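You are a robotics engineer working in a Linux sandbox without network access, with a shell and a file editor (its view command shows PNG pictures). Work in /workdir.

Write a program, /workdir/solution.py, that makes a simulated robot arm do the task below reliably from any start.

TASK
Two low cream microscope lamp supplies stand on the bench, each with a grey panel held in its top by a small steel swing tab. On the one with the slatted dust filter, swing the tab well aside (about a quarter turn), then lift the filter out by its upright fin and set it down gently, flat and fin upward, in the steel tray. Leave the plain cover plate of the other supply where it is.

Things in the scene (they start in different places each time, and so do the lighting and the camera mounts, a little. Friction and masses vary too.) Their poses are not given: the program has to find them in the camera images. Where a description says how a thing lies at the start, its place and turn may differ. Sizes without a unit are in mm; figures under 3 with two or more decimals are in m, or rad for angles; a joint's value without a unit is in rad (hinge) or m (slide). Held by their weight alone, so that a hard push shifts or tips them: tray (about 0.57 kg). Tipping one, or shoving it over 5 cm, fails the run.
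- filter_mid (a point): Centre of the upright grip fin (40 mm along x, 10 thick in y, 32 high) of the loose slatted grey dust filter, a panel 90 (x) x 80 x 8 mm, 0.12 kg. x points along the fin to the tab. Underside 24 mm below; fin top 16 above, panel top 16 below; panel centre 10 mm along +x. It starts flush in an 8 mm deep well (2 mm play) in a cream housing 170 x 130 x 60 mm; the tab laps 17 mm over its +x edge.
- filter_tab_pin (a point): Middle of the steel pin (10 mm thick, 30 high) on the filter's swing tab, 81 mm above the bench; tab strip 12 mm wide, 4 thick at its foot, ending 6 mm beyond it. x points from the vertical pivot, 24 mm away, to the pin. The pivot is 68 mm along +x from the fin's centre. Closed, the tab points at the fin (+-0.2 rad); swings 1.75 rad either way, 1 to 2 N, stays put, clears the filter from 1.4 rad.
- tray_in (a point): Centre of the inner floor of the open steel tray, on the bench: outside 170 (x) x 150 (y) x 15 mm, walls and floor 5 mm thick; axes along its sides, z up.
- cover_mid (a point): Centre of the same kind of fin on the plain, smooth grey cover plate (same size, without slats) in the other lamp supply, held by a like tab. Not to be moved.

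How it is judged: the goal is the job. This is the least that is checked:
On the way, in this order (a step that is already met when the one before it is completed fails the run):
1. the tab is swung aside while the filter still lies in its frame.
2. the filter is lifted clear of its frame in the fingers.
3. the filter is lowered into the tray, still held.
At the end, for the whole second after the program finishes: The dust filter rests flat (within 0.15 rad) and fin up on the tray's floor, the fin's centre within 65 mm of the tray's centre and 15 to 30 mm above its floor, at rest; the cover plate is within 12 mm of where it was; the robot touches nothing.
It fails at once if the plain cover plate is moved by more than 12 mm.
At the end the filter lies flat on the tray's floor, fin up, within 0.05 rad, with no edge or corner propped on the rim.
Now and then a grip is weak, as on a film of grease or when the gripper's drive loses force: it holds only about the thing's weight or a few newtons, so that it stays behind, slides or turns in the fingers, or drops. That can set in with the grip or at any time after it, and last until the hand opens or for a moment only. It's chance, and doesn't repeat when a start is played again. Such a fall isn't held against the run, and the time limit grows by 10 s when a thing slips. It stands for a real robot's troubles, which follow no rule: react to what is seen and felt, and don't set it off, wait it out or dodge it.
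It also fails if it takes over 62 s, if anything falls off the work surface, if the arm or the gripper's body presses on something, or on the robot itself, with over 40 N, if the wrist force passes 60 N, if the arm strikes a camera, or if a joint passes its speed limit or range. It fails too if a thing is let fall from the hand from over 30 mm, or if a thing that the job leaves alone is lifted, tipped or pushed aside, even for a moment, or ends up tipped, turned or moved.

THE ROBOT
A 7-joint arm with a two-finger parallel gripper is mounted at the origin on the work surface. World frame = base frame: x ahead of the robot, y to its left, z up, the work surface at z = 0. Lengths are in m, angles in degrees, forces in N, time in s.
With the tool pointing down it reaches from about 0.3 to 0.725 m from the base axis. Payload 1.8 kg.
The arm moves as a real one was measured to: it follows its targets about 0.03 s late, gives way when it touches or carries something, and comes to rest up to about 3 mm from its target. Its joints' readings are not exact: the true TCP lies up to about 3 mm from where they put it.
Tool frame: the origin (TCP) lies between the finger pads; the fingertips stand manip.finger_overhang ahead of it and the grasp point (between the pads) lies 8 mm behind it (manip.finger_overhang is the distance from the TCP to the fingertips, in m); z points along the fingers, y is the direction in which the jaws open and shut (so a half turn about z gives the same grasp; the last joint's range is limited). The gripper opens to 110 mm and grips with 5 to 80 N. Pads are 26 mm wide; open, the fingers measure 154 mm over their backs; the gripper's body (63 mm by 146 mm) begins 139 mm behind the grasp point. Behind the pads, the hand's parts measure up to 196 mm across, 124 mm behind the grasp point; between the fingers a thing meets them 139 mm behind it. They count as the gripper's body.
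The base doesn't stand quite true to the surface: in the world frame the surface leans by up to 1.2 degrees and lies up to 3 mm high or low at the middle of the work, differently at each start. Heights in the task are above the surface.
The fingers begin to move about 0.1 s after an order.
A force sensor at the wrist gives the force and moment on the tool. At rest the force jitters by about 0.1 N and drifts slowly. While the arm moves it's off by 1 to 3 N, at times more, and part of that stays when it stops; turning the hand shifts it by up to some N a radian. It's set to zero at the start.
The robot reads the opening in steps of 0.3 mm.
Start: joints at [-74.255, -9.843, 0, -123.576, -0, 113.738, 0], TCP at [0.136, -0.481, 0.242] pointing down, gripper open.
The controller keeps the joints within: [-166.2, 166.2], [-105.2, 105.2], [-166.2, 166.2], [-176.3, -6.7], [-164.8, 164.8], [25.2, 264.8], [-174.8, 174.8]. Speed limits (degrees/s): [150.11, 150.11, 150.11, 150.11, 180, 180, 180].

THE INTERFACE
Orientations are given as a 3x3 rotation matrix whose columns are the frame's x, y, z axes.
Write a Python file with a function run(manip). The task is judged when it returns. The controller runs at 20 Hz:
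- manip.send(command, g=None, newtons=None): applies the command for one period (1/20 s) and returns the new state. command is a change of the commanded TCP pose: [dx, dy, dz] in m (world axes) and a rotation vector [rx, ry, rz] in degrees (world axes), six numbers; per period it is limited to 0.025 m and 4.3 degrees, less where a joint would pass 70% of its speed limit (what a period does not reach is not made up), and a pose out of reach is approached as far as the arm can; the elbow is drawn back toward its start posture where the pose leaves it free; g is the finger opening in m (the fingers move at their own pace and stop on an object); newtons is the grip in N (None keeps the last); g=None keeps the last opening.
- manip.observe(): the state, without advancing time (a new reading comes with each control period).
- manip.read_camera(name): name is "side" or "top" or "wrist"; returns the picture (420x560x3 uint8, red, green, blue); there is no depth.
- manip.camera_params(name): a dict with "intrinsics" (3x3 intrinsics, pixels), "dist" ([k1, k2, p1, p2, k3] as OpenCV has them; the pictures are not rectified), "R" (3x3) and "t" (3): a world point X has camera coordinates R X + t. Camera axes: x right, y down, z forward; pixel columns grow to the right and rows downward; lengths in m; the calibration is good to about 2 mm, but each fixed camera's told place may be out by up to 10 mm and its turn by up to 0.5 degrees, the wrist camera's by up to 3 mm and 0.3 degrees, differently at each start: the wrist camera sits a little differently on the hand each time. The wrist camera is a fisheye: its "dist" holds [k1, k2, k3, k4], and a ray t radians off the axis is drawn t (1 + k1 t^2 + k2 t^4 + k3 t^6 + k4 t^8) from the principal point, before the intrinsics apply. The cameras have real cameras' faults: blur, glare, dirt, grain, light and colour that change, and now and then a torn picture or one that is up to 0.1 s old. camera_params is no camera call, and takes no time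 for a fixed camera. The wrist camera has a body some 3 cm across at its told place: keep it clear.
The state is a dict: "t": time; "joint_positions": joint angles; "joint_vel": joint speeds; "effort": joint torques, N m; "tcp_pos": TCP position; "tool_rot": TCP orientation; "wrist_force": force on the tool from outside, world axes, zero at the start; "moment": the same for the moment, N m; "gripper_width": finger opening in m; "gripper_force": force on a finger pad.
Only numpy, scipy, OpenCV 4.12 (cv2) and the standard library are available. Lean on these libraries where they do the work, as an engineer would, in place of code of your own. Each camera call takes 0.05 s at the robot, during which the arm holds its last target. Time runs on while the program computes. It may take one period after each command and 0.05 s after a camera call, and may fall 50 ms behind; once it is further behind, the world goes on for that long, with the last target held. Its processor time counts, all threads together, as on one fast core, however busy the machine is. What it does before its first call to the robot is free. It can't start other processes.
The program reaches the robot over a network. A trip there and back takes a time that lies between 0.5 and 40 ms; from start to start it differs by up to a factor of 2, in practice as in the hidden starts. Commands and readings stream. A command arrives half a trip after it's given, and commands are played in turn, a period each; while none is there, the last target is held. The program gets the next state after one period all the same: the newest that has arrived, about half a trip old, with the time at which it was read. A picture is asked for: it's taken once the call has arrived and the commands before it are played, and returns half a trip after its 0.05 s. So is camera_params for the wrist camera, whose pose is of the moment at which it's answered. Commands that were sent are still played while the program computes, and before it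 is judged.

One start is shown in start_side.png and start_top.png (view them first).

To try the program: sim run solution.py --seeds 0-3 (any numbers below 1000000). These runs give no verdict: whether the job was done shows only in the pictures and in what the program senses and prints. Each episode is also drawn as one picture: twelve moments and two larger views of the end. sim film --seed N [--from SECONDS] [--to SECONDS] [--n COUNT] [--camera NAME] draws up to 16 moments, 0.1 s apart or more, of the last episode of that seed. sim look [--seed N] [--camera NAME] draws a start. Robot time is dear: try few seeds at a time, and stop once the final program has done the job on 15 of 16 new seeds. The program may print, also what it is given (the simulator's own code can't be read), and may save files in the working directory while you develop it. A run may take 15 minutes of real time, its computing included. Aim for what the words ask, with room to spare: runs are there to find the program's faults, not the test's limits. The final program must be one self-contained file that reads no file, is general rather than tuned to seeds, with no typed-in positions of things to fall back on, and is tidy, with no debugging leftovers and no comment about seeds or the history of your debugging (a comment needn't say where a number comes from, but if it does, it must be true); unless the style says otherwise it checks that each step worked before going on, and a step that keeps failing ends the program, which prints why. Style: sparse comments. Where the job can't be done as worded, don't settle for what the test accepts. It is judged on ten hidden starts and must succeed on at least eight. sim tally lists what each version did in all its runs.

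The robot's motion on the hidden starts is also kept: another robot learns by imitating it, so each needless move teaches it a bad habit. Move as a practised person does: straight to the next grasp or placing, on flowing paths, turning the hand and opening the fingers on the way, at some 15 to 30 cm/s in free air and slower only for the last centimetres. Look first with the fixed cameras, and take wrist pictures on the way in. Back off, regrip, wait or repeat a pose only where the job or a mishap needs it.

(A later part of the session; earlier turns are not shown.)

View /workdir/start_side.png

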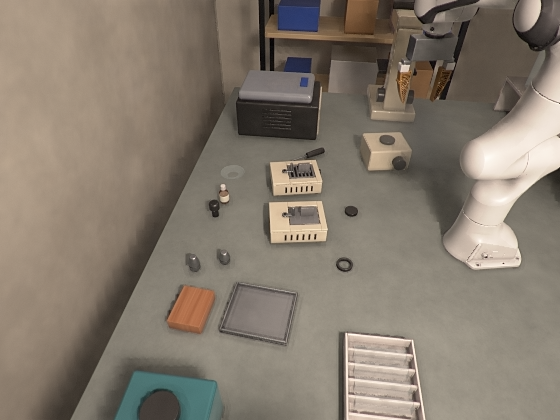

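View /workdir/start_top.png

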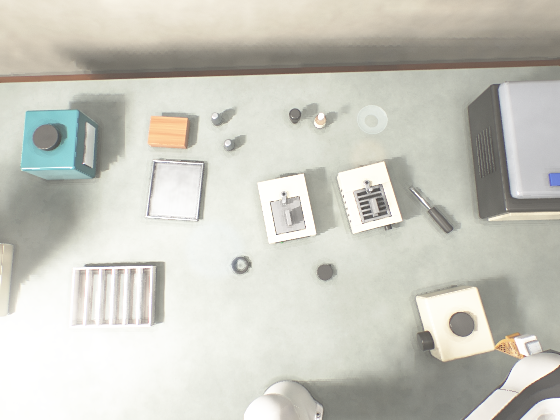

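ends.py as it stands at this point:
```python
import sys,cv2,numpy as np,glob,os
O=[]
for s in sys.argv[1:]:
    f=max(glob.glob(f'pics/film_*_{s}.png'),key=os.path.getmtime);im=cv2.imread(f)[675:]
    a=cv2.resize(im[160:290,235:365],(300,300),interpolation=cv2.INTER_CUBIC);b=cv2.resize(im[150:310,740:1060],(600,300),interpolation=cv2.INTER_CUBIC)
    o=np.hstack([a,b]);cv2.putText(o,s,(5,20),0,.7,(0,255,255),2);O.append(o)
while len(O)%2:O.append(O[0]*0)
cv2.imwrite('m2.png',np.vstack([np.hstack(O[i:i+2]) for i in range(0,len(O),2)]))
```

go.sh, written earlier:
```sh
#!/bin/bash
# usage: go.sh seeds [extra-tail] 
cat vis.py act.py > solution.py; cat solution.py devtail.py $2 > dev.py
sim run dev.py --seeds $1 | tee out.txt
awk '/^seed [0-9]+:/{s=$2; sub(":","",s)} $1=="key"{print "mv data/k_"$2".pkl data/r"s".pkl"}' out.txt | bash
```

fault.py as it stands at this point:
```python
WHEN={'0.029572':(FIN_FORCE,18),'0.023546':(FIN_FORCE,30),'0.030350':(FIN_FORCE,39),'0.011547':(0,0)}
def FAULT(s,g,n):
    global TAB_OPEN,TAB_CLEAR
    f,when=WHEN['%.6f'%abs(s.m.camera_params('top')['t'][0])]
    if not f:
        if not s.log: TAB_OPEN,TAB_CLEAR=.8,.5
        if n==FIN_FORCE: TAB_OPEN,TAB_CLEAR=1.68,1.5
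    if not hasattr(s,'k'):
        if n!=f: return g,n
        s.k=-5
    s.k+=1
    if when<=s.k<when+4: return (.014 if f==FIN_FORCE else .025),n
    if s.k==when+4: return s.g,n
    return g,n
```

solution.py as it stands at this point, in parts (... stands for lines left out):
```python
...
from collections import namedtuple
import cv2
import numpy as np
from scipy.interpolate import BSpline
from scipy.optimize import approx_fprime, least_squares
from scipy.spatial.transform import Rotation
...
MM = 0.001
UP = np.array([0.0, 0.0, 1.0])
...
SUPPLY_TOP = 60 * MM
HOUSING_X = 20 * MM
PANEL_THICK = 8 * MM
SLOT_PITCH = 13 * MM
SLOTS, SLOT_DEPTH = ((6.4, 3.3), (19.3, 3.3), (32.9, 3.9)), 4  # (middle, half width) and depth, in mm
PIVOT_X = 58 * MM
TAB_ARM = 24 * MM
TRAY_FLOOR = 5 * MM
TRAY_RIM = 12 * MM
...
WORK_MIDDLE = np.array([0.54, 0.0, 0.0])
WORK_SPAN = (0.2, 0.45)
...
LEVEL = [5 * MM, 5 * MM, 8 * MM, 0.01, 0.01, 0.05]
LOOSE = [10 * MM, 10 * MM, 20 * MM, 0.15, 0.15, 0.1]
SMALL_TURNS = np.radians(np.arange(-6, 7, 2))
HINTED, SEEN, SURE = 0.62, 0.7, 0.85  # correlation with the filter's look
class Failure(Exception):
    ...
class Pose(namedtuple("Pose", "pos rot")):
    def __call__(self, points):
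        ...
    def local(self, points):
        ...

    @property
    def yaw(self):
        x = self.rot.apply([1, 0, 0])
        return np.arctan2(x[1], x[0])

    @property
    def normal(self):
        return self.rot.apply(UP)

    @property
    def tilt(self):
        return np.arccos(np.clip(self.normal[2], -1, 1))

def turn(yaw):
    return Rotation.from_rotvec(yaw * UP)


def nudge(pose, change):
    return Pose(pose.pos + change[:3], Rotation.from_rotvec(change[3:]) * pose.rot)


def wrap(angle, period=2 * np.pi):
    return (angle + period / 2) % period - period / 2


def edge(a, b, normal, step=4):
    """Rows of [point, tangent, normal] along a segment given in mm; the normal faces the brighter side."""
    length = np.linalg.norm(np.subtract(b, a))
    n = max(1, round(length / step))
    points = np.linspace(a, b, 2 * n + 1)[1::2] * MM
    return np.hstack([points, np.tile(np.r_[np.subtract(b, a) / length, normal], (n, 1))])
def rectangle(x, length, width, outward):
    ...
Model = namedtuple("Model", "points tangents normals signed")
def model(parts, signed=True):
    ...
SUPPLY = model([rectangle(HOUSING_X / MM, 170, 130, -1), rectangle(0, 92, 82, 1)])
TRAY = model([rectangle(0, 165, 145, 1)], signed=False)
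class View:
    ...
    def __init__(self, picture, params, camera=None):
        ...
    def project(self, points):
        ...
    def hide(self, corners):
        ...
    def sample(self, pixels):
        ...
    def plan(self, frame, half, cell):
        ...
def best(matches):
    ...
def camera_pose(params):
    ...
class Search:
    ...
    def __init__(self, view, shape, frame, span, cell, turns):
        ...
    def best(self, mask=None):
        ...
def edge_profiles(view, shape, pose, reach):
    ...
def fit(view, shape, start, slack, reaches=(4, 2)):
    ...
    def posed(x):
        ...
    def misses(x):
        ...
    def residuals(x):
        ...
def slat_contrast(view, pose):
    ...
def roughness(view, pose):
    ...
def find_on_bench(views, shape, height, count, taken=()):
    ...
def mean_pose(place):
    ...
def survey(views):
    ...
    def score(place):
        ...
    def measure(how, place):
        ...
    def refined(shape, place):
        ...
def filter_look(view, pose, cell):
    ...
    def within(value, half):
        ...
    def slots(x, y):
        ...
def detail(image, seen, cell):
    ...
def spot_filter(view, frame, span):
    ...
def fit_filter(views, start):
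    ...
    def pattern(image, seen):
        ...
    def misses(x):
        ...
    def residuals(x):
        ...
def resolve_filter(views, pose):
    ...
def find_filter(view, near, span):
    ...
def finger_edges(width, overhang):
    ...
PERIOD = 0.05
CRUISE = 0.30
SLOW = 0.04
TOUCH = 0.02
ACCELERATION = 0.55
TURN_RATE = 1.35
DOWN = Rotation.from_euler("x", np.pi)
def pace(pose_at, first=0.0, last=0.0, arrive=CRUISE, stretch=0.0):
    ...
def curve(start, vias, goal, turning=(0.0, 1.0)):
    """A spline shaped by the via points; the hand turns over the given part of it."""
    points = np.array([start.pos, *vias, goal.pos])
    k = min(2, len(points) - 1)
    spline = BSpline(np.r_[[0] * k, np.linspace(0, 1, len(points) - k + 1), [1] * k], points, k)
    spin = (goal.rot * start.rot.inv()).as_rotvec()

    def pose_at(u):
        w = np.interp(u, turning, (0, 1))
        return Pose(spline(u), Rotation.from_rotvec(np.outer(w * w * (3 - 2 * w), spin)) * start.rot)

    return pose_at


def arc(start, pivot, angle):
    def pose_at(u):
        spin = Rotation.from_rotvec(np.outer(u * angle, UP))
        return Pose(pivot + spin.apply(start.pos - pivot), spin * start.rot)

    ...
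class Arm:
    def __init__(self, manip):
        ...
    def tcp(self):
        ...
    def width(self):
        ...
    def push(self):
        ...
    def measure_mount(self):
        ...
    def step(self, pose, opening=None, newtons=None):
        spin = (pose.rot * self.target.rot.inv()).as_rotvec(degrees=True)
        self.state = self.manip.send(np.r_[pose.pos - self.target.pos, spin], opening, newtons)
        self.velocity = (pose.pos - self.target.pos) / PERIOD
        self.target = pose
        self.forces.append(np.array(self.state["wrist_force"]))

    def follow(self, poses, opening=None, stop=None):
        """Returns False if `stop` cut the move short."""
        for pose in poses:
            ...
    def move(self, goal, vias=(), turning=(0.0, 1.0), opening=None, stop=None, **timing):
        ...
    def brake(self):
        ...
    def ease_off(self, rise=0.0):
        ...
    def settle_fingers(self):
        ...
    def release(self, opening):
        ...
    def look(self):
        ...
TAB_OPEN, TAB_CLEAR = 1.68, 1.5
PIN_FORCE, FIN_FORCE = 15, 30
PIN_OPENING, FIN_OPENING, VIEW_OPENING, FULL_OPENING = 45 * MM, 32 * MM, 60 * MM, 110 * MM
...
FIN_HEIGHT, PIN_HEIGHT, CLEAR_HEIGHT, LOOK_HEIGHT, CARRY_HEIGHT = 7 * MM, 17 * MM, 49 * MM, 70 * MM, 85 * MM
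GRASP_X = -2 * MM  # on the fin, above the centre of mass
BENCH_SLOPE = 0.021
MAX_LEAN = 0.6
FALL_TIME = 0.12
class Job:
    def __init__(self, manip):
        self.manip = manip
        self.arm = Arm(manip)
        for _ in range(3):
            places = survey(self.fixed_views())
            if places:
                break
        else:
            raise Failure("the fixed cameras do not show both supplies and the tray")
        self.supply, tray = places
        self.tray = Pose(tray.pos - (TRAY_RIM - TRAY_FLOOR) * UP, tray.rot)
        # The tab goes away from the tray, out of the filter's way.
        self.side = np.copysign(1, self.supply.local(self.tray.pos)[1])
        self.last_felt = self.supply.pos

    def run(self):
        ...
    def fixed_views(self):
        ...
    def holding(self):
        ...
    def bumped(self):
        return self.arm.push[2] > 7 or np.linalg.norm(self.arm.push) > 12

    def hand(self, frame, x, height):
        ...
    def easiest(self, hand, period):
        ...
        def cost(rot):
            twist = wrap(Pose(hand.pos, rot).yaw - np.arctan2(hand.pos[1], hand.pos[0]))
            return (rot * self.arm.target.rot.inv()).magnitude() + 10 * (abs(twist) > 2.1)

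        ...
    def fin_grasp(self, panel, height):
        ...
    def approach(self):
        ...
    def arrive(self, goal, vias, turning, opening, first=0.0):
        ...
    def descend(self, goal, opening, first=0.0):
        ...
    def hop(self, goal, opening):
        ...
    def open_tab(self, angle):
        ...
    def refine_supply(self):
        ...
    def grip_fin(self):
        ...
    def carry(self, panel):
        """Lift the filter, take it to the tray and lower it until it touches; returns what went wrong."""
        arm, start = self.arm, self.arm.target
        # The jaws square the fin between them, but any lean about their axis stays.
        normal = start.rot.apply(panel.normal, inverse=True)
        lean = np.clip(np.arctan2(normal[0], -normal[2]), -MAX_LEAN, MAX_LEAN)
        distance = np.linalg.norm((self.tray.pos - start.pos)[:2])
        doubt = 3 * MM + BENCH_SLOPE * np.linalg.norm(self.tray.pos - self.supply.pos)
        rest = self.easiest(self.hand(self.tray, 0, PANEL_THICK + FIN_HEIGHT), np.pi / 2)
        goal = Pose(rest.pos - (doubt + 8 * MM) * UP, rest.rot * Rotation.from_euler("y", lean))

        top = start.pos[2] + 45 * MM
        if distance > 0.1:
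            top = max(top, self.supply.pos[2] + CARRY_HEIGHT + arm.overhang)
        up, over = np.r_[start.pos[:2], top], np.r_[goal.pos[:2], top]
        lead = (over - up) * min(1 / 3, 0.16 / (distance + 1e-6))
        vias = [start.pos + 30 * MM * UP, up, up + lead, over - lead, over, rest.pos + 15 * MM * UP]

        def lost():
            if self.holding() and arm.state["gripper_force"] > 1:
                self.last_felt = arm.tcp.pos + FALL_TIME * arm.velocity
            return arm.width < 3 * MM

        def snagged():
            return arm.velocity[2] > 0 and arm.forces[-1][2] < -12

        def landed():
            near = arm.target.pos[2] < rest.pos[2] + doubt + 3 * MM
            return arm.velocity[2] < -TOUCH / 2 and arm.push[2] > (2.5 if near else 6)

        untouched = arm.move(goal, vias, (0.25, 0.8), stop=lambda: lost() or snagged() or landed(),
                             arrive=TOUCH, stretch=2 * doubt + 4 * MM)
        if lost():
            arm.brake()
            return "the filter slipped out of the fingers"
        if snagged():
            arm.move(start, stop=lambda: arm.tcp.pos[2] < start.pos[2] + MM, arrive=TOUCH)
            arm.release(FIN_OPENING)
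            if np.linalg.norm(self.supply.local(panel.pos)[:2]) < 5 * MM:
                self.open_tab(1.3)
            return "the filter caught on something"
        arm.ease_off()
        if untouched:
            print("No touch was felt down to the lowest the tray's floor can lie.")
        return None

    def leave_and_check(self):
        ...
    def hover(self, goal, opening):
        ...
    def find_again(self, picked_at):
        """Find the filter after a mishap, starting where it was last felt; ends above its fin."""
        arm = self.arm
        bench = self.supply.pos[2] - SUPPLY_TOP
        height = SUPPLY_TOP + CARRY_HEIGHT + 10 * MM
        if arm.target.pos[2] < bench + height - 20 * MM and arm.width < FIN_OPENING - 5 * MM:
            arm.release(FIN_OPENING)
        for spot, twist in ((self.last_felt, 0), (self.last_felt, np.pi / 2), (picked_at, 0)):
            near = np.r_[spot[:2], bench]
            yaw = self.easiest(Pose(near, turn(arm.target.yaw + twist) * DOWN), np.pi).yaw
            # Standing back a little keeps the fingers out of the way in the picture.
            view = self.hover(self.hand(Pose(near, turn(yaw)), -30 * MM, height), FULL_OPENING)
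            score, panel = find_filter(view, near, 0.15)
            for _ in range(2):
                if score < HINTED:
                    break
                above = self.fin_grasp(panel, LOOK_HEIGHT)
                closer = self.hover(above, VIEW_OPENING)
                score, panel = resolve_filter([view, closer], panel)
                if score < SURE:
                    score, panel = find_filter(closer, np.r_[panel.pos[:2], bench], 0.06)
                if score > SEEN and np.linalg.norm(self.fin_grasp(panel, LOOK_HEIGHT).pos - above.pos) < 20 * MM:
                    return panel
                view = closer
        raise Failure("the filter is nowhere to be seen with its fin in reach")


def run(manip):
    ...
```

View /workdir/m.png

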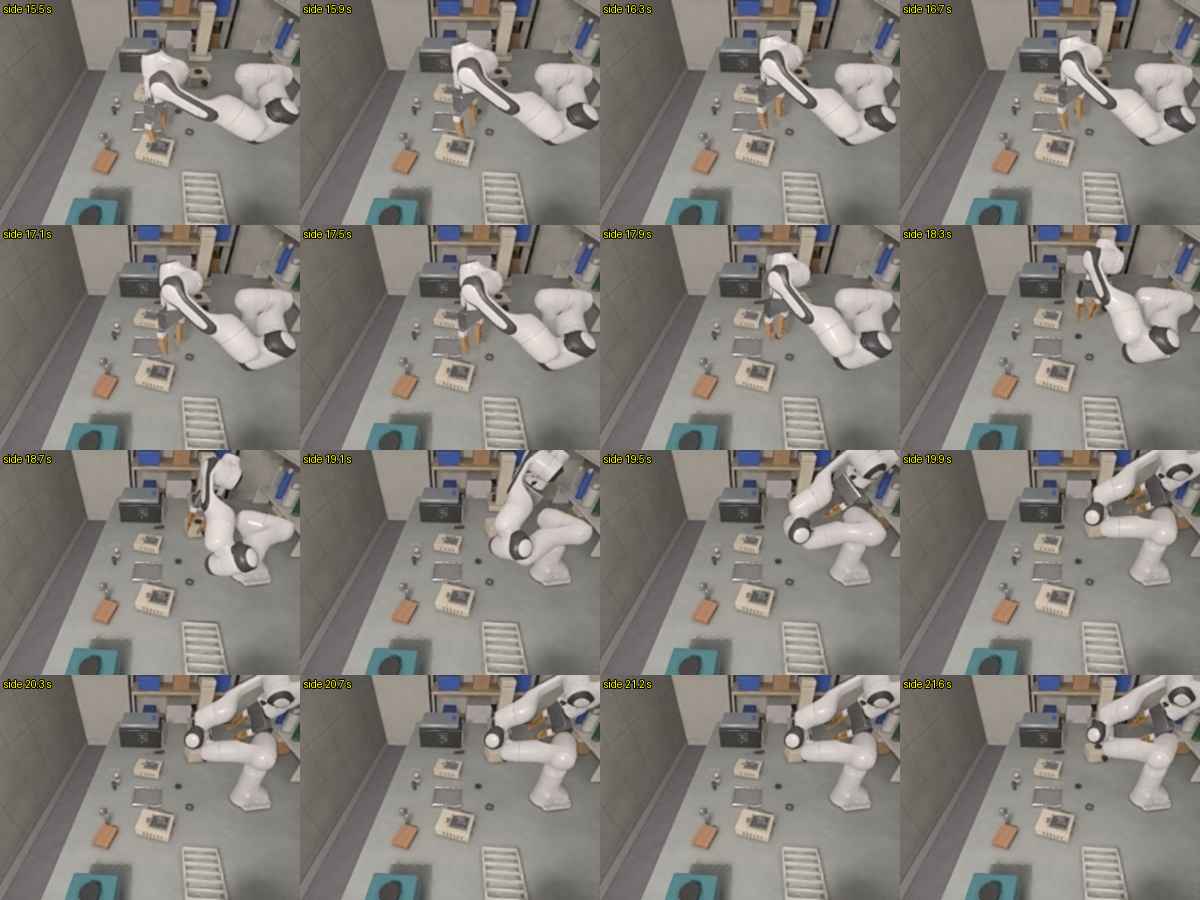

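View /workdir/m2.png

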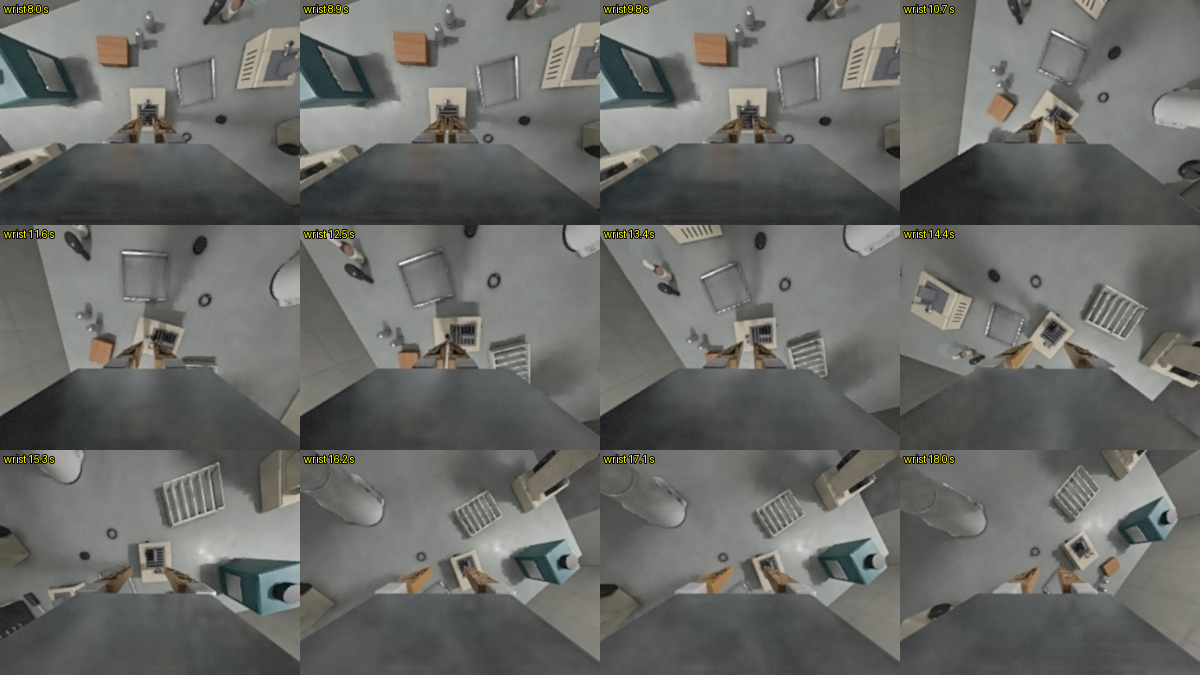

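```bash
cd /workdir; python3 - <<'E'
import pickle,numpy as np
np.set_printoptions(precision=0,suppress=True,linewidth=170)
for s in range(11):
    d=pickle.load(open(f'data/r{s}.pkl','rb'));L=[st for *_,st in d['log'] if 3<st['t']<10]
    Q=np.array([st['joint_positions'] for st in L]);k=np.abs(Q[:,6]).argmax();st=L[k]
    tw=np.degrees(np.arctan2(st['tool_rot'][1,0],st['tool_rot'][0,0])-np.arctan2(st['tcp_pos'][1],st['tcp_pos'][0]))
    QQ=np.array([st['joint_positions'] for *_,st in d['log']])
    print(s,'twist %.0f'%tw,Q[k],QQ.min(0),QQ.max(0),'lag %.0f'%max(1e3*np.linalg.norm(st['tcp_pos']-p) for p,*_,st in d['log']))
E
```

```text
0 twist 107 [ -35.   21.   12. -107.   -5.  128. -103.] [ -74.  -29.   -9. -159.  -46.  114. -103.] [   6.   21.   19. -107.    3.  144.   60.] lag 14
1 twist 111 [ -12.   12.   10. -121.   -3.  132. -109.] [ -74.  -21.    0. -137.   -3.  114. -109.] [ 19.  33.  22. -95.   6. 138.  20.] lag 17
2 twist -131 [  22.   18.    1. -111.   -1.  129.  132.] [ -74.  -27.  -13. -141.   -7.   84.  -86.] [ 22.  36.  33. -80.  10. 135. 132.] lag 16
3 twist 101 [ -12.    9.    9. -126.   -2.  135. -100.] [ -74.  -21.    0. -140.   -4.  114. -100.] [  23.   20.   23. -115.    7.  144.   26.] lag 15
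4 twist -130 [ 24.  27.  -2. -97.   1. 125. 130.] [ -74.  -26.  -11. -141.  -10.  112.  -97.] [ 24.  27.  32. -97.  39. 136. 130.] lag 15
5 twist 115 [ -32.   16.    7. -115.   -3.  131. -113.] [ -74.  -14.   -0. -131.   -3.  114. -113.] [  -8.   17.   17. -115.    3.  140.    9.] lag 14
6 twist 118 [ -36.   25.   12. -101.   -6.  125. -114.] [ -74.  -11.   -2. -127.   -8.  114. -114.] [  -3.   25.   18. -101.    2.  141.   10.] lag 16
7 twist 113 [ -35.   26.   12. -100.   -7.  126. -109.] [ -74.  -12.   -2. -128.  -38.  109. -109.] [  33.   26.   18. -100.    2.  137.   84.] lag 14
8 twist -115 [  27.   21.   -0. -107.    0.  128.  115.] [ -74.  -27.   -8. -142.   -7.  114.   -0.] [  27.   23.   31. -106.   10.  135.  115.] lag 15
9 twist 130 [ -36.   17.   10. -113.   -4.  130. -127.] [ -74.  -13.    0. -130.   -4.  114. -127.] [ 19.  38.  17. -85.   3. 136.  34.] lag 17
10 twist 111 [ -35.   20.   11. -109.   -5.  128. -107.] [ -74.  -13.    0. -129.   -6.  113. -107.] [ 15.  34.  19. -88.   3. 135.  23.] lag 14
```

```bash
cd /workdir; python3 - <<'E'
s=open('act.py').read()
def rep(a,b):
    global s
    assert s.count(a)==1,a
    s=s.replace(a,b)
rep('''    spin = (goal.rot * start.rot.inv()).as_rotvec()

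    def pose_at(u):
        w = np.interp(u, turning, (0, 1))
        return Pose(spline(u), Rotation.from_rotvec(np.outer(w * w * (3 - 2 * w), spin)) * start.rot)
''','''    # Going by the twist keeps the turn away from the ends of the last joint's range.
    spin = goal.bearing + goal.twist - start.bearing - start.twist
    lean = ((turn(spin) * start.rot).inv() * goal.rot).as_rotvec()

    def pose_at(u):
        w = np.interp(u, turning, (0, 1))[:, None]
        w = w * w * (3 - 2 * w)
        return Pose(spline(u), turn(w * spin) * start.rot * Rotation.from_rotvec(w * lean))
''')
rep("Rotation.from_rotvec(np.outer(u * angle, UP))","turn(u[:, None] * angle)")
rep('''            twist = wrap(Pose(hand.pos, rot).yaw - np.arctan2(hand.pos[1], hand.pos[0]))
            return (rot * self.arm.target.rot.inv()).magnitude() + 10 * (abs(twist) > 2.1)
''','''            twist = Pose(hand.pos, rot).twist
            return abs(hand.bearing + twist - now.bearing - now.twist) + 10 * (abs(twist) > 2.1)

        now = self.arm.target
''')
rep("now = self.arm.target\n\n","now = self.arm.target\n")
rep('''        self.forces.append(np.array(self.state["wrist_force"]))
''','''        self.forces.append(np.array(self.state["wrist_force"]))
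        tcp = self.tcp
        if np.linalg.norm(tcp.pos - pose.pos) > 50 * MM or (tcp.rot * pose.rot.inv()).magnitude() > 0.35:
            raise Failure("the arm does not follow its target")
''')
rep('''        for spot, twist in ((self.last_felt, 0), (self.last_felt, np.pi / 2), (picked_at, 0)):
            near = np.r_[spot[:2], bench]
            yaw = self.easiest(Pose(near, turn(arm.target.yaw + twist) * DOWN), np.pi).yaw
''','''        facing = np.clip(arm.target.yaw, -1.2, 1.2)
        across = facing - np.copysign(np.pi / 2, facing)
        for spot, yaw in ((self.last_felt, facing), (self.last_felt, across), (picked_at, facing)):
            near = np.r_[spot[:2], bench]
''')
rep("return self.arm.push[2] > 7 or np.linalg.norm(self.arm.push) > 12","return self.arm.push[2] > 7 or self.arm.forces[-1][2] > 8 or np.linalg.norm(self.arm.push) > 12")
rep("and arm.push[2] > (2.5 if near else 6)","and (arm.push[2] > (2.5 if near else 6) or arm.forces[-1][2] > 8)")
rep('''        # The tab goes away from the tray, out of the filter's way.
        self.side = np.copysign(1, self.supply.local(self.tray.pos)[1])
''','''        # The tab goes away from the tray, out of the filter's way, if the last joint allows.
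        self.side = np.copysign(1, self.supply.local(self.tray.pos)[1])
        if abs(self.supply.twist + self.side * TAB_OPEN) > 2.7:
            self.side = -self.side
''')
rep("arm.move(start, stop=lambda: arm.tcp.pos[2] < start.pos[2] + MM, arrive=TOUCH)","arm.ease_off()\n            arm.move(start, stop=lambda: arm.forces[-1][2] > 8, arrive=TOUCH)")
open('act.py','w').write(s)
s=open('vis.py').read()
rep('''    @property
    def normal''','''    @property
    def bearing(self):
        return np.arctan2(self.pos[1], self.pos[0])

    @property
    def twist(self):
        """The yaw from pointing straight away from the base."""
        return (self.yaw - self.bearing + np.pi) % (2 * np.pi) - np.pi

    @property
    def normal''')
rep('''def wrap(angle, period=2 * np.pi):
    return (angle + period / 2) % period - period / 2


''','')
open('vis.py','w').write(s)
E
sed -i "s/'0.011547':(0,0)/'0.011547':(0,0),'0.056760':(FIN_FORCE,32)/" fault.py; ./go.sh 7,11 fault.py; python3 ends.py 7 11; cat solution.py
```

View /workdir/m2.png

```text
seed 7: ran (21.26 s, 1.62 s of it while the program computed)
  peaks (forces smoothed over 0.04 s; joint_speed as a share of its limit): {'wrist_N': 7.4, 'joint_speed': 0.71}
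  printed:
    key 0.056760
    At 11.2 s the filter slipped out of the fingers.
    resolve_filter 0.55 [528.25 -48.71 120.92] tilt 22 yaw 107 [-0.26 -0.27  0.93]
    resolve_filter 0.93 [499.67 117.95  49.2 ] tilt 33 yaw -24 [-0.11  0.53  0.84]
    find_filter 0.93 [499.67 117.95  49.2 ] tilt 33 yaw -24 [-0.11  0.53  0.84]
    resolve_filter 0.92 [499.86 119.12  47.27] tilt 32 yaw -24 [-0.1   0.53  0.84]
    resolve_filter 0.95 [484.42 339.75  21.71] tilt 2 yaw -5 [ 0.02 -0.01  1.  ]
    Done: the filter lies in the tray.
seed 11: ran (22.65 s, 0.69 s of it while the program computed)
  peaks (forces smoothed over 0.04 s; joint_speed as a share of its limit): {'wrist_N': 12.82, 'joint_speed': 0.47}
  printed:
    key 0.011547
    At 12.7 s the filter caught on something.
    resolve_filter 0.90 [486.44 242.6   63.41] tilt 5 yaw -14 [ 0.09 -0.01  1.  ]
    find_filter 0.90 [486.44 242.6   63.41] tilt 5 yaw -14 [ 0.09 -0.01  1.  ]
    resolve_filter 0.92 [486.46 242.72  61.19] tilt 6 yaw -14 [ 0.1  -0.02  1.  ]
    Done: the filter lies in the tray.
seed 7 drawn, picture: /workdir/pics/film_46_7.png
seed 11 drawn, picture: /workdir/pics/film_46_11.png
2 run
"""Swing the tab off the slatted dust filter, lift the filter out and lay it in the steel tray."""
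from collections import namedtuple

import cv2
import numpy as np
from scipy.interpolate import BSpline
from scipy.optimize import approx_fprime, least_squares
from scipy.spatial.transform import Rotation

cv2.setNumThreads(1)

MM = 0.001
UP = np.array([0.0, 0.0, 1.0])

# Supply and filter frames: origin in the middle of the panel's top, x toward the tab.
# Tray frame: origin in the middle of the floor.
SUPPLY_TOP = 60 * MM
HOUSING_X = 20 * MM
PANEL_THICK = 8 * MM
SLOT_PITCH = 13 * MM
SLOTS, SLOT_DEPTH = ((6.4, 3.3), (19.3, 3.3), (32.9, 3.9)), 4  # (middle, half width) and depth, in mm
PIVOT_X = 58 * MM
TAB_ARM = 24 * MM
TRAY_FLOOR = 5 * MM
TRAY_RIM = 12 * MM

# The part of the bench that is searched: what the arm reaches ahead of its base.
WORK_MIDDLE = np.array([0.54, 0.0, 0.0])
WORK_SPAN = (0.2, 0.45)

# Doubt in a rough pose (3 in m, 3 in rad): of a thing that stands level, and of one that may not.
LEVEL = [5 * MM, 5 * MM, 8 * MM, 0.01, 0.01, 0.05]
LOOSE = [10 * MM, 10 * MM, 20 * MM, 0.15, 0.15, 0.1]
SMALL_TURNS = np.radians(np.arange(-6, 7, 2))
HINTED, SEEN, SURE = 0.62, 0.7, 0.85  # correlation with the filter's look


class Failure(Exception):
    pass


# ---------------------------------------------------------------- geometry

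class Pose(namedtuple("Pose", "pos rot")):
    def __call__(self, points):
        return self.rot.apply(points) + self.pos

    def local(self, points):
        return self.rot.apply(points - self.pos, inverse=True)

    @property
    def yaw(self):
        x = self.rot.apply([1, 0, 0])
        return np.arctan2(x[1], x[0])

    @property
    def bearing(self):
        return np.arctan2(self.pos[1], self.pos[0])

    @property
    def twist(self):
        """The yaw from pointing straight away from the base."""
        return (self.yaw - self.bearing + np.pi) % (2 * np.pi) - np.pi

    @property
    def normal(self):
        return self.rot.apply(UP)

    @property
    def tilt(self):
        return np.arccos(np.clip(self.normal[2], -1, 1))


def turn(yaw):
    return Rotation.from_rotvec(yaw * UP)


def nudge(pose, change):
    return Pose(pose.pos + change[:3], Rotation.from_rotvec(change[3:]) * pose.rot)


def edge(a, b, normal, step=4):
    """Rows of [point, tangent, normal] along a segment given in mm; the normal faces the brighter side."""
    length = np.linalg.norm(np.subtract(b, a))
    n = max(1, round(length / step))
    points = np.linspace(a, b, 2 * n + 1)[1::2] * MM
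    return np.hstack([points, np.tile(np.r_[np.subtract(b, a) / length, normal], (n, 1))])


def rectangle(x, length, width, outward):
    x0, x1, y = x - length / 2, x + length / 2, width / 2
    return np.vstack([edge((x1, -y, 0), (x1, y, 0), (outward, 0, 0)),
                      edge((x0, -y, 0), (x0, y, 0), (-outward, 0, 0)),
                      edge((x0, y, 0), (x1, y, 0), (0, outward, 0)),
                      edge((x0, -y, 0), (x1, -y, 0), (0, -outward, 0))])


Model = namedtuple("Model", "points tangents normals signed")


def model(parts, signed=True):
    return Model(*np.hsplit(np.vstack(parts), 3), signed)


SUPPLY = model([rectangle(HOUSING_X / MM, 170, 130, -1), rectangle(0, 92, 82, 1)])
TRAY = model([rectangle(0, 165, 145, 1)], signed=False)


# ---------------------------------------------------------------- vision

class View:
    """A picture with the lens and the pose of the camera that took it."""

    def __init__(self, picture, params, camera=None):
        self.grey = cv2.GaussianBlur(picture.astype(np.float32) @ np.float32([0.55, 0.4, 0.05]), (0, 0), 0.6)
        self.brightness = self.grey.mean()
        self.free = np.ones_like(self.grey)
        self.K, self.dist = np.array(params["intrinsics"]), np.array(params["dist"])
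        self.lens = cv2.fisheye if len(self.dist) == 4 else cv2
        self.camera = camera or camera_pose(params)

    def project(self, points):
        local = self.camera.local(points.reshape(-1, 3))
        pixels = self.lens.projectPoints(local[None], np.zeros(3), np.zeros(3), self.K, self.dist)[0]
        return pixels.reshape(*points.shape[:-1], 2)

    def hide(self, corners):
        cv2.fillConvexPoly(self.free, cv2.convexHull(np.int32(self.project(corners).round())), 0)

    def sample(self, pixels):
        pixels = np.float32(pixels)
        return (cv2.remap(self.grey, pixels, None, cv2.INTER_LINEAR),
                cv2.remap(self.free, pixels, None, cv2.INTER_LINEAR) > 0.99)

    def plan(self, frame, half, cell):
        """The frame's xy plane seen square on, `half` cells each way; x along the columns."""
        axes = np.vstack([frame.rot.apply(cell * np.eye(3)[:2]),
                          frame([-half[0] * cell, -half[1] * cell, 0]) - self.camera.pos])
        to_ray = self.camera.rot.apply(axes, inverse=True).T
        maps = self.lens.initUndistortRectifyMap(self.K, self.dist, np.linalg.inv(to_ray), np.eye(3),
                                                 (2 * half[0] + 1, 2 * half[1] + 1), cv2.CV_32FC1)
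        return self.sample(np.dstack(maps))


def best(matches):
    return max(matches, key=lambda match: match[0])


def camera_pose(params):
    rot = Rotation.from_matrix(params["R"]).inv()
    return Pose(-rot.apply(np.array(params["t"])), rot)


class Search:
    """How well a model's edges match at each place and turn in the xy plane of a frame."""

    def __init__(self, view, shape, frame, span, cell, turns):
        self.frame, self.cell, self.turns = frame, cell, turns
        self.half = np.ceil(np.divide(span, cell)).astype(int)
        r = int(np.linalg.norm(shape.points, axis=1).max() / cell) + 2
        grey, free = view.plan(frame, self.half + r, cell)
        slope = cv2.Sobel(grey, -1, 1, 0) + 1j * cv2.Sobel(grey, -1, 0, 1)
        slope *= cv2.erode(np.uint8(free), None)
        size = np.abs(slope) + 1e-6
        power = 1 if shape.signed else 2
        floor = 8 + 2 * np.median(size[free]) if free.any() else 1
        field = (slope / size) ** power * size / (size + floor)
        field = cv2.GaussianBlur(np.float32(np.dstack([field.real, field.imag])), (0, 0), 0.7)
        scores = []
        for angle in turns:
            spin = np.exp(1j * angle)
            at = shape.points[:, :2] @ [1, 1j] * spin / cell + r * (1 + 1j)
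            way = (shape.normals[:, :2] @ [1, 1j] * spin) ** power / len(at)
            template = np.zeros((2 * r + 1, 2 * r + 1, 2), np.float32)
            np.add.at(template, (np.int32(at.imag.round()), np.int32(at.real.round())), np.c_[way.real, way.imag])
            scores.append(cv2.matchTemplate(field, template, cv2.TM_CCORR))
        self.scores = np.array(scores)
        self.map = self.scores.max(axis=0)

    def best(self, mask=None):
        _, score, _, (col, row) = cv2.minMaxLoc(self.map, mask)
        angle = self.turns[self.scores[:, row, col].argmax()]
        return score, Pose(self.frame(np.r_[([col, row] - self.half) * self.cell, 0]), self.frame.rot * turn(angle))


def edge_profiles(view, shape, pose, reach):
    """Each model point's pixel, its normal there, and the picture's slope along that normal."""
    at, along, across = view.project(np.array([pose(shape.points + MM * d) for d in (0, shape.tangents, shape.normals)]))
    normal = (along - at) @ [[0, 1], [-1, 0]]
    normal *= (np.sign(np.sum(normal * (across - at), axis=1)) / np.linalg.norm(normal, axis=1))[:, None]
    offsets = np.arange(-reach - 0.5, reach + 0.6, 0.25)
    grey, free = view.sample(at[:, None] + offsets[:, None] * normal[:, None])
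    slope = grey[:, 4:] - grey[:, :-4]
    return at, normal, offsets[2:-2], slope if shape.signed else np.abs(slope), free.all(axis=1)


def fit(view, shape, start, slack, reaches=(4, 2)):
    """Pull a model onto the picture's edges; returns (share of its visible points on an edge, pose)."""
    def posed(x):
        return nudge(start, x[:6] * slack)

    def misses(x):
        bloom = 0.3 * x[6] * shape.signed  # bright areas spread a little
        return np.sum((view.project(posed(x)(shape.points)) - found) * normal, axis=1)[clear] - bloom

    def residuals(x):
        miss = misses(x)
        return np.r_[np.sign(miss) * np.sqrt(np.log1p((miss / 0.6) ** 2)), x]

    x = np.zeros(7)
    for reach in reaches:
        at, normal, offsets, slope, free = edge_profiles(view, shape, posed(x), reach)
        peak = offsets[np.argmax(slope, axis=1)]
        found = at + peak[:, None] * normal
        clear = free & (slope.max(axis=1) > 0.015 * view.brightness) & (np.abs(peak) < reach)
        x = least_squares(residuals, x, ftol=1e-3, max_nfev=8).x
    return np.sum(np.abs(misses(x)) < 0.8) / max(free.sum(), len(free) / 4), posed(x)


def slat_contrast(view, pose):
    """Depth of the stripes at the slots' pitch, as a share of the panel's brightness."""
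    grey, _ = view.plan(pose, (39, 30), MM)
    profile = grey.mean(axis=0)
    wave = np.exp(2j * np.pi * np.arange(len(profile)) * MM / SLOT_PITCH)
    return abs(np.mean((profile / (profile.mean() + 1) - 1) * wave))


def roughness(view, pose):
    """Fine detail around a pose, as a share of the brightness there."""
    grey, _ = view.plan(pose, (14, 12), 4 * MM)
    return np.std(grey - cv2.GaussianBlur(grey, (0, 0), 3)) / (grey.mean() + 1)


def find_on_bench(views, shape, height, count, taken=()):
    """The best places on which the fixed cameras agree: (score, pose) as each of them sees it."""
    cell = 4 * MM
    frame = Pose(WORK_MIDDLE + height * UP, turn(0))
    searches = [Search(view, shape, frame, WORK_SPAN, cell, np.radians(np.arange(-48, 49, 6))) for view in views]
    votes = sum(cv2.dilate(search.map, np.ones((7, 7))) for search in searches)
    for point in taken:
        cv2.circle(votes, np.int32((point - frame.pos)[:2] / cell + searches[0].half), int(0.13 / cell), 0, -1)
    places = []
    for _ in range(count):
        spot = cv2.minMaxLoc(votes)[3]
        near = cv2.circle(np.zeros(votes.shape, np.uint8), spot, 5, 1, -1)
        places.append([search.best(near) for search in searches])
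        cv2.circle(votes, spot, int(0.13 / cell), 0, -1)
    return places


def mean_pose(place):
    poses = [pose for _, pose in place]
    return Pose(np.mean([p.pos for p in poses], axis=0), Rotation.concatenate([p.rot for p in poses]).mean())


def survey(views):
    """The poses of the filter's supply and of the tray, or None if the pictures leave doubt."""
    def score(place):
        return np.mean([s for s, _ in place])

    def measure(how, place):
        return np.mean([how(view, pose) for view, (_, pose) in zip(views, place)])

    def refined(shape, place):
        return mean_pose([Search(view, shape, pose, (0.008, 0.008), 2 * MM, SMALL_TURNS).best()
                          for view, (_, pose) in zip(views, place)])

    other, supply = sorted(find_on_bench(views, SUPPLY, SUPPLY_TOP, 2), key=lambda p: measure(slat_contrast, p))
    taken = [mean_pose(place)([HOUSING_X, 0, 0]) for place in (supply, other)]
    tray = max(find_on_bench(views, TRAY, TRAY_RIM, 3, taken), key=lambda p: score(p) - 2 * measure(roughness, p))
    if (min(score(supply), score(other)) < 0.45 or score(tray) < 0.35
            or measure(slat_contrast, supply) < 2 * measure(slat_contrast, other)):
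        return None
    return refined(SUPPLY, supply), refined(TRAY, tray)


def filter_look(view, pose, cell):
    """The filter's top as View.plan would show it, and where that is sure (the fin's flanks may be any shade)."""
    def within(value, half):
        return np.clip((half - np.abs(value)) * MM / cell + 0.5, 0, 1)

    def slots(x, y):
        return within(y, 32) * sum(within(np.abs(x) - middle, half) for middle, half in SLOTS)

    half = np.int32(np.array([43, 38]) * MM / cell)
    x, y = np.meshgrid(*(np.arange(-n, n + 1) * cell / MM for n in half), sparse=True)
    eye = pose.local(view.camera.pos) / MM
    dx, dy = (eye[0] - x) / eye[2], (eye[1] - y) / eye[2]
    dark = np.minimum(slots(x, y), slots(x - SLOT_DEPTH * dx, y - SLOT_DEPTH * dy))
    layers = [within(x + z * dx + 10, 20) * within(y + z * dy, 5.5) for z in (0, 8, 16, 24, 32)]
    fin = np.max(layers, axis=0)
    look = cv2.GaussianBlur(np.float32(1 - dark * (1 - fin)), (0, 0), 1.5 * MM / cell)
    return look, fin - layers[-1] < 0.6, half


def detail(image, seen, cell):
    """An image less its mean over one slot pitch, and zero where it isn't seen."""
    weight, size = np.float32(seen), (round(SLOT_PITCH / cell),) * 2
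    return weight * (image - cv2.blur(image * weight, size) / (cv2.blur(weight, size) + 1e-6))


def spot_filter(view, frame, span):
    """The best rough match of the filter in a frame's xy plane, as (correlation, pose)."""
    cell, matches = 2.5 * MM, []
    n = int((span + 60 * MM) / cell)
    plan = detail(*view.plan(frame, (n, n), cell), cell)
    plan = np.tanh(plan / (0.15 * view.brightness))
    for angle in np.arange(0, 180, 7.5):
        turned = Pose(frame.pos, frame.rot * turn(np.radians(angle)))
        look, sure, half = filter_look(view, turned, cell)
        image = cv2.warpAffine(plan, cv2.getRotationMatrix2D((n, n), angle, 1), plan.shape)
        _, score, _, corner = cv2.minMaxLoc(cv2.matchTemplate(image, detail(look, sure, cell), cv2.TM_CCORR_NORMED))
        matches.append((score, Pose(turned(np.r_[(corner + half - n) * cell, 0]), turned.rot)))
    return best(matches)


def fit_filter(views, start):
    """Refine the filter's full pose by its look; returns (correlation, pose)."""
    cell = 1.5 * MM

    def pattern(image, seen):
        values = detail(image, seen, cell)[seen].astype(float)
< truncated lines 346-507 >
...def move(self, goal, vias=(), turning=(0.0, 1.0), opening=None, stop=None, **timing):
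        return self.follow(pace(curve(self.target, vias, goal, turning), **timing), opening, stop)

    def brake(self):
        velocity = self.velocity
        for share in np.linspace(1, 0, int(np.linalg.norm(velocity) / 0.06) + 2)[1:]:
            self.step(Pose(self.target.pos + share * velocity * PERIOD, self.target.rot))

    def ease_off(self, rise=0.0):
        """After a touch, aim at the height the hand has really reached."""
        self.step(Pose(np.r_[self.target.pos[:2], self.tcp.pos[2] + rise], self.target.rot))

    def settle_fingers(self):
        widths = [self.width]
        while len(widths) < 20 and (len(widths) < 4 or np.ptp(widths[-3:]) > 0.7 * MM):
            self.step(self.target)
            widths.append(self.width)

    def release(self, opening):
        gripped = self.width
        for _ in range(20):
            self.step(self.target, opening)
            if self.width > min(gripped + 5 * MM, opening - 2 * MM):
                return
        raise Failure("the fingers do not open")

    def look(self):
        before = self.tcp
        picture = self.manip.read_camera("wrist")
        self.state = self.manip.observe()
        tool = Pose((before.pos + self.tcp.pos) / 2, self.tcp.rot)
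        view = View(picture, self.lens, Pose(tool(self.mount.pos), tool.rot * self.mount.rot))
        tip, half = self.overhang / MM + 3, self.width / 2 / MM
        for side in (-1, 1):
            view.hide(tool(MM * np.array([(x, side * (half + y), z) for x in (-15, 15)
                                          for y, z in ((-2, tip), (4, tip), (-2, -110), (62, -110))])))
        view.free[int(0.75 * len(view.free)):] = 0  # the gripper's body
        return view


# ---------------------------------------------------------------- the job

TAB_OPEN, TAB_CLEAR = 1.68, 1.5
PIN_FORCE, FIN_FORCE = 15, 30
PIN_OPENING, FIN_OPENING, VIEW_OPENING, FULL_OPENING = 45 * MM, 32 * MM, 60 * MM, 110 * MM
# Heights of the fingertips above a panel's top.
FIN_HEIGHT, PIN_HEIGHT, CLEAR_HEIGHT, LOOK_HEIGHT, CARRY_HEIGHT = 7 * MM, 17 * MM, 49 * MM, 70 * MM, 85 * MM
GRASP_X = -2 * MM  # on the fin, above the centre of mass
BENCH_SLOPE = 0.021
MAX_LEAN = 0.6
FALL_TIME = 0.12


class Job:
    def __init__(self, manip):
        self.manip = manip
        self.arm = Arm(manip)
        for _ in range(3):
            places = survey(self.fixed_views())
            if places:
                break
        else:
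            raise Failure("the fixed cameras do not show both supplies and the tray")
        self.supply, tray = places
        self.tray = Pose(tray.pos - (TRAY_RIM - TRAY_FLOOR) * UP, tray.rot)
        # The tab goes away from the tray, out of the filter's way, if the last joint allows.
        self.side = np.copysign(1, self.supply.local(self.tray.pos)[1])
        if abs(self.supply.twist + self.side * TAB_OPEN) > 2.7:
            self.side = -self.side
        self.last_felt = self.supply.pos

    def run(self):
        self.approach()
        self.open_tab(0.0)
        panel = self.supply
        reached = self.hop(self.hand(panel, GRASP_X, FIN_HEIGHT), FIN_OPENING)
        for attempt in range(5):
            if attempt:
                panel = self.find_again(panel.pos)
                reached = self.descend(self.fin_grasp(panel, FIN_HEIGHT), FIN_OPENING)
            self.last_felt = panel.pos
            if not (reached and self.grip_fin()):
                trouble = "the fingers missed the fin"
            else:
                trouble = self.carry(panel) or self.leave_and_check()
            if not trouble:
                print("Done: the filter lies in the tray.")
                return
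            print(f"At {self.arm.state['t']:.1f} s {trouble}.")
        raise Failure(f"{trouble}, and this was the last of five tries")

    def fixed_views(self):
        return [View(self.manip.read_camera(name), self.manip.camera_params(name)) for name in ("top", "side")]

    def holding(self):
        return 4.5 * MM < self.arm.width < 12 * MM

    def bumped(self):
        return self.arm.push[2] > 7 or self.arm.forces[-1][2] > 8 or np.linalg.norm(self.arm.push) > 12

    def hand(self, frame, x, height):
        return Pose(frame([x, 0, height + self.arm.overhang]), frame.rot * DOWN)

    def easiest(self, hand, period):
        """Of the hand poses `period` apart about the fingers, the nearest that the last joint allows."""
        def cost(rot):
            twist = Pose(hand.pos, rot).twist
            return abs(hand.bearing + twist - now.bearing - now.twist) + 10 * (abs(twist) > 2.1)

        now = self.arm.target
        return Pose(hand.pos, min((hand.rot * turn(a) for a in np.arange(0, 2 * np.pi, period)), key=cost))

    def fin_grasp(self, panel, height):
        """The hand on or over the fin, leaning with the filter as far as is safe."""
        axis = np.cross(panel.normal, UP)
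        righting = Rotation.from_rotvec(axis / (np.linalg.norm(axis) + 1e-9) * max(0, panel.tilt - MAX_LEAN))
        grip = Pose(panel([GRASP_X, 0, 20 * MM]), righting * panel.rot)
        return self.easiest(self.hand(grip, 0, height - 20 * MM), np.pi)

    def approach(self):
        """Fly in over the tab and fix the supply's pose with the wrist camera."""
        arm = self.arm
        goal = self.hand(self.supply, PIVOT_X - TAB_ARM, LOOK_HEIGHT)
        over = goal.pos + 50 * MM * UP
        middle = (arm.target.pos + over) / 2
        middle[:2] *= max(1, 0.45 / np.linalg.norm(middle[:2]))  # keep away from the base
        arm.move(goal, [middle, over], (0, 0.9), PIN_OPENING, last=SLOW, arrive=SLOW)
        for _ in range(4):
            view = arm.look()
            _, rough = Search(view, SUPPLY, self.supply, (0.035, 0.035), 2 * MM, SMALL_TURNS).best()
            share, pose = fit(view, SUPPLY, rough, LEVEL)
            if share > 0.5 and slat_contrast(view, pose) > 0.012:
                # The fixed cameras are off by about as much at the tray.
                self.tray = Pose(self.tray.pos + pose.pos - self.supply.pos, self.tray.rot)
                self.supply = Pose(pose.pos, turn(pose.yaw))
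                return
        raise Failure("the wrist camera does not show the supply with the slatted filter")

    def arrive(self, goal, vias, turning, opening, first=0.0):
        """Move onto a grasp, stopping at a touch; True if the pads are deep enough."""
        if self.arm.move(goal, vias, turning, opening, self.bumped, first=first, arrive=SLOW):
            return True
        short = np.linalg.norm(self.arm.tcp.pos - goal.pos)
        self.arm.ease_off(3 * MM)
        return short < 12 * MM

    def descend(self, goal, opening, first=0.0):
        return self.arrive(goal, [goal([0, 0, -40 * MM]), goal([0, 0, -20 * MM])], (0, 0.5), opening, first)

    def hop(self, goal, opening):
        """Up over the pin and the fin, turning on the way, and down onto the next grasp."""
        top = self.supply.pos[2] + CLEAR_HEIGHT + self.arm.overhang
        vias = [np.r_[self.arm.target.pos[:2], top], np.r_[goal.pos[:2], top], goal.pos + 15 * MM * UP]
        return self.arrive(goal, vias, (0.03, 0.67), opening)

    def open_tab(self, angle):
        """Pinch the pin, which stands `angle` from closed, and turn with it about the pivot."""
        arm = self.arm
        for _ in range(3):
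            tab = Pose(self.supply([PIVOT_X, 0, 0]), self.supply.rot * turn(self.side * angle))
            goal = self.hand(tab, -TAB_ARM, PIN_HEIGHT)
            above = arm.target.pos[2] > goal.pos[2] + 45 * MM
            if not (self.descend(goal, PIN_OPENING, SLOW) if above else self.hop(goal, FIN_OPENING)):
                self.refine_supply()
                continue
            arm.step(arm.target, 0, PIN_FORCE)
            self.refine_supply()
            arm.settle_fingers()
            if self.holding():
                arm.follow(pace(arc(arm.target, self.supply([PIVOT_X, 0, 0]), self.side * (TAB_OPEN - angle))),
                           stop=lambda: not self.holding() or np.linalg.norm(arm.push[:2]) > 9)
                x, y, _ = self.supply.local(arm.tcp.pos)
                angle = np.arctan2(-self.side * y, PIVOT_X - x) - max(0, arm.width - 8 * MM) / 2 / TAB_ARM
            swung = self.holding() and angle > TAB_CLEAR
            arm.release(FIN_OPENING)
            if swung:
                return
            print(f"At {arm.state['t']:.1f} s the tab is not surely aside.")
        raise Failure("the tab would not swing aside")

    def refine_supply(self):
        share, pose = fit(self.arm.look(), SUPPLY, self.supply, LEVEL)
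        if share > 0.65:
            self.tray = Pose(self.tray.pos + (pose.pos - self.supply.pos) * UP, self.tray.rot)
            self.supply = Pose(pose.pos, turn(pose.yaw))

    def grip_fin(self):
        self.arm.step(self.arm.target, 0, FIN_FORCE)
        self.arm.settle_fingers()
        return self.holding()

    def carry(self, panel):
        """Lift the filter, take it to the tray and lower it until it touches; returns what went wrong."""
        arm, start = self.arm, self.arm.target
        # The jaws square the fin between them, but any lean about their axis stays.
        normal = start.rot.apply(panel.normal, inverse=True)
        lean = np.clip(np.arctan2(normal[0], -normal[2]), -MAX_LEAN, MAX_LEAN)
        distance = np.linalg.norm((self.tray.pos - start.pos)[:2])
        doubt = 3 * MM + BENCH_SLOPE * np.linalg.norm(self.tray.pos - self.supply.pos)
        rest = self.easiest(self.hand(self.tray, 0, PANEL_THICK + FIN_HEIGHT), np.pi / 2)
        goal = Pose(rest.pos - (doubt + 8 * MM) * UP, rest.rot * Rotation.from_euler("y", lean))

        top = start.pos[2] + 45 * MM
        if distance > 0.1:
            top = max(top, self.supply.pos[2] + CARRY_HEIGHT + arm.overhang)
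        up, over = np.r_[start.pos[:2], top], np.r_[goal.pos[:2], top]
        lead = (over - up) * min(1 / 3, 0.16 / (distance + 1e-6))
        vias = [start.pos + 30 * MM * UP, up, up + lead, over - lead, over, rest.pos + 15 * MM * UP]

        def lost():
            if self.holding() and arm.state["gripper_force"] > 1:
                self.last_felt = arm.tcp.pos + FALL_TIME * arm.velocity
            return arm.width < 3 * MM

        def snagged():
            return arm.velocity[2] > 0 and arm.forces[-1][2] < -12

        def landed():
            near = arm.target.pos[2] < rest.pos[2] + doubt + 3 * MM
            return arm.velocity[2] < -TOUCH / 2 and (arm.push[2] > (2.5 if near else 6) or arm.forces[-1][2] > 8)

        untouched = arm.move(goal, vias, (0.25, 0.8), stop=lambda: lost() or snagged() or landed(),
                             arrive=TOUCH, stretch=2 * doubt + 4 * MM)
        if lost():
            arm.brake()
            return "the filter slipped out of the fingers"
        if snagged():
            arm.ease_off()
            arm.move(start, stop=lambda: arm.forces[-1][2] > 8, arrive=TOUCH)
            arm.release(FIN_OPENING)
            if np.linalg.norm(self.supply.local(panel.pos)[:2]) < 5 * MM:
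                self.open_tab(1.3)
            return "the filter caught on something"
        arm.ease_off()
        if untouched:
            print("No touch was felt down to the lowest the tray's floor can lie.")
        return None

    def leave_and_check(self):
        """Let go, rise, and see that the filter lies flat inside the rim; returns what went wrong."""
        arm = self.arm
        arm.release(VIEW_OPENING)
        let_go = arm.target
        guess = Pose(let_go([0, 0, FIN_HEIGHT + arm.overhang]), turn(let_go.yaw))
        arm.move(Pose(let_go.pos + 75 * MM * UP, guess.rot * DOWN), turning=(0.4, 1))
        corners = MM * np.array([(x, y, 0) for x in (-45, 45) for y in (-40, 40)])
        for attempt in range(3):
            view = arm.look()
            score, panel = fit_filter([view], guess)
            if score < SURE or attempt:
                score, panel = best([(score, panel), resolve_filter([view], spot_filter(view, guess, 0.04)[1])])
            match, rim = Search(view, TRAY, Pose(np.r_[self.tray.pos[:2], guess.pos[2]], self.tray.rot),
                                (0.025, 0.025), 2.5 * MM, SMALL_TURNS).best()
            if match > 0.25:
                self.tray = Pose(np.r_[rim.pos[:2], self.tray.pos[2]], rim.rot)
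            inside = np.all(np.abs(self.tray.local(panel(corners))[:, :2]) < (78 * MM, 68 * MM))
            if score > SEEN and inside and panel.tilt < 0.3:
                return None
        return "the filter is not seen lying flat in the tray"

    def hover(self, goal, opening):
        """Rise clear of things, go to a pose and look from there; the fingers spread only once clear."""
        arm = self.arm
        clear = self.supply.pos[2] + CLEAR_HEIGHT + arm.overhang
        vias = [arm.target([0, 0, -40 * MM])] if arm.target.pos[2] < clear else []
        for pose in pace(curve(arm.target, vias, goal, (0.35 if vias else 0, 1)), arrive=SLOW) + [goal]:
            arm.step(pose, opening if pose.pos[2] > clear or opening < arm.width else None)
        view = arm.look()
        if np.linalg.norm(arm.tcp.pos - goal.pos) > 8 * MM:  # the controller dropped part of the move
            arm.target = arm.tcp
        return view

    def find_again(self, picked_at):
        """Find the filter after a mishap, starting where it was last felt; ends above its fin."""
        arm = self.arm
        bench = self.supply.pos[2] - SUPPLY_TOP
        height = SUPPLY_TOP + CARRY_HEIGHT + 10 * MM
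        if arm.target.pos[2] < bench + height - 20 * MM and arm.width < FIN_OPENING - 5 * MM:
            arm.release(FIN_OPENING)
        facing = np.clip(arm.target.yaw, -1.2, 1.2)
        across = facing - np.copysign(np.pi / 2, facing)
        for spot, yaw in ((self.last_felt, facing), (self.last_felt, across), (picked_at, facing)):
            near = np.r_[spot[:2], bench]
            # Standing back a little keeps the fingers out of the way in the picture.
            view = self.hover(self.hand(Pose(near, turn(yaw)), -30 * MM, height), FULL_OPENING)
            score, panel = find_filter(view, near, 0.15)
            for _ in range(2):
                if score < HINTED:
                    break
                above = self.fin_grasp(panel, LOOK_HEIGHT)
                closer = self.hover(above, VIEW_OPENING)
                score, panel = resolve_filter([view, closer], panel)
                if score < SURE:
                    score, panel = find_filter(closer, np.r_[panel.pos[:2], bench], 0.06)
                if score > SEEN and np.linalg.norm(self.fin_grasp(panel, LOOK_HEIGHT).pos - above.pos) < 20 * MM:
                    return panel
                view = closer
        raise Failure("the filter is nowhere to be seen with its fin in reach")


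def run(manip):
    try:
        Job(manip).run()
    except Failure as why:
        print(f"Stopped: {why}.")
```

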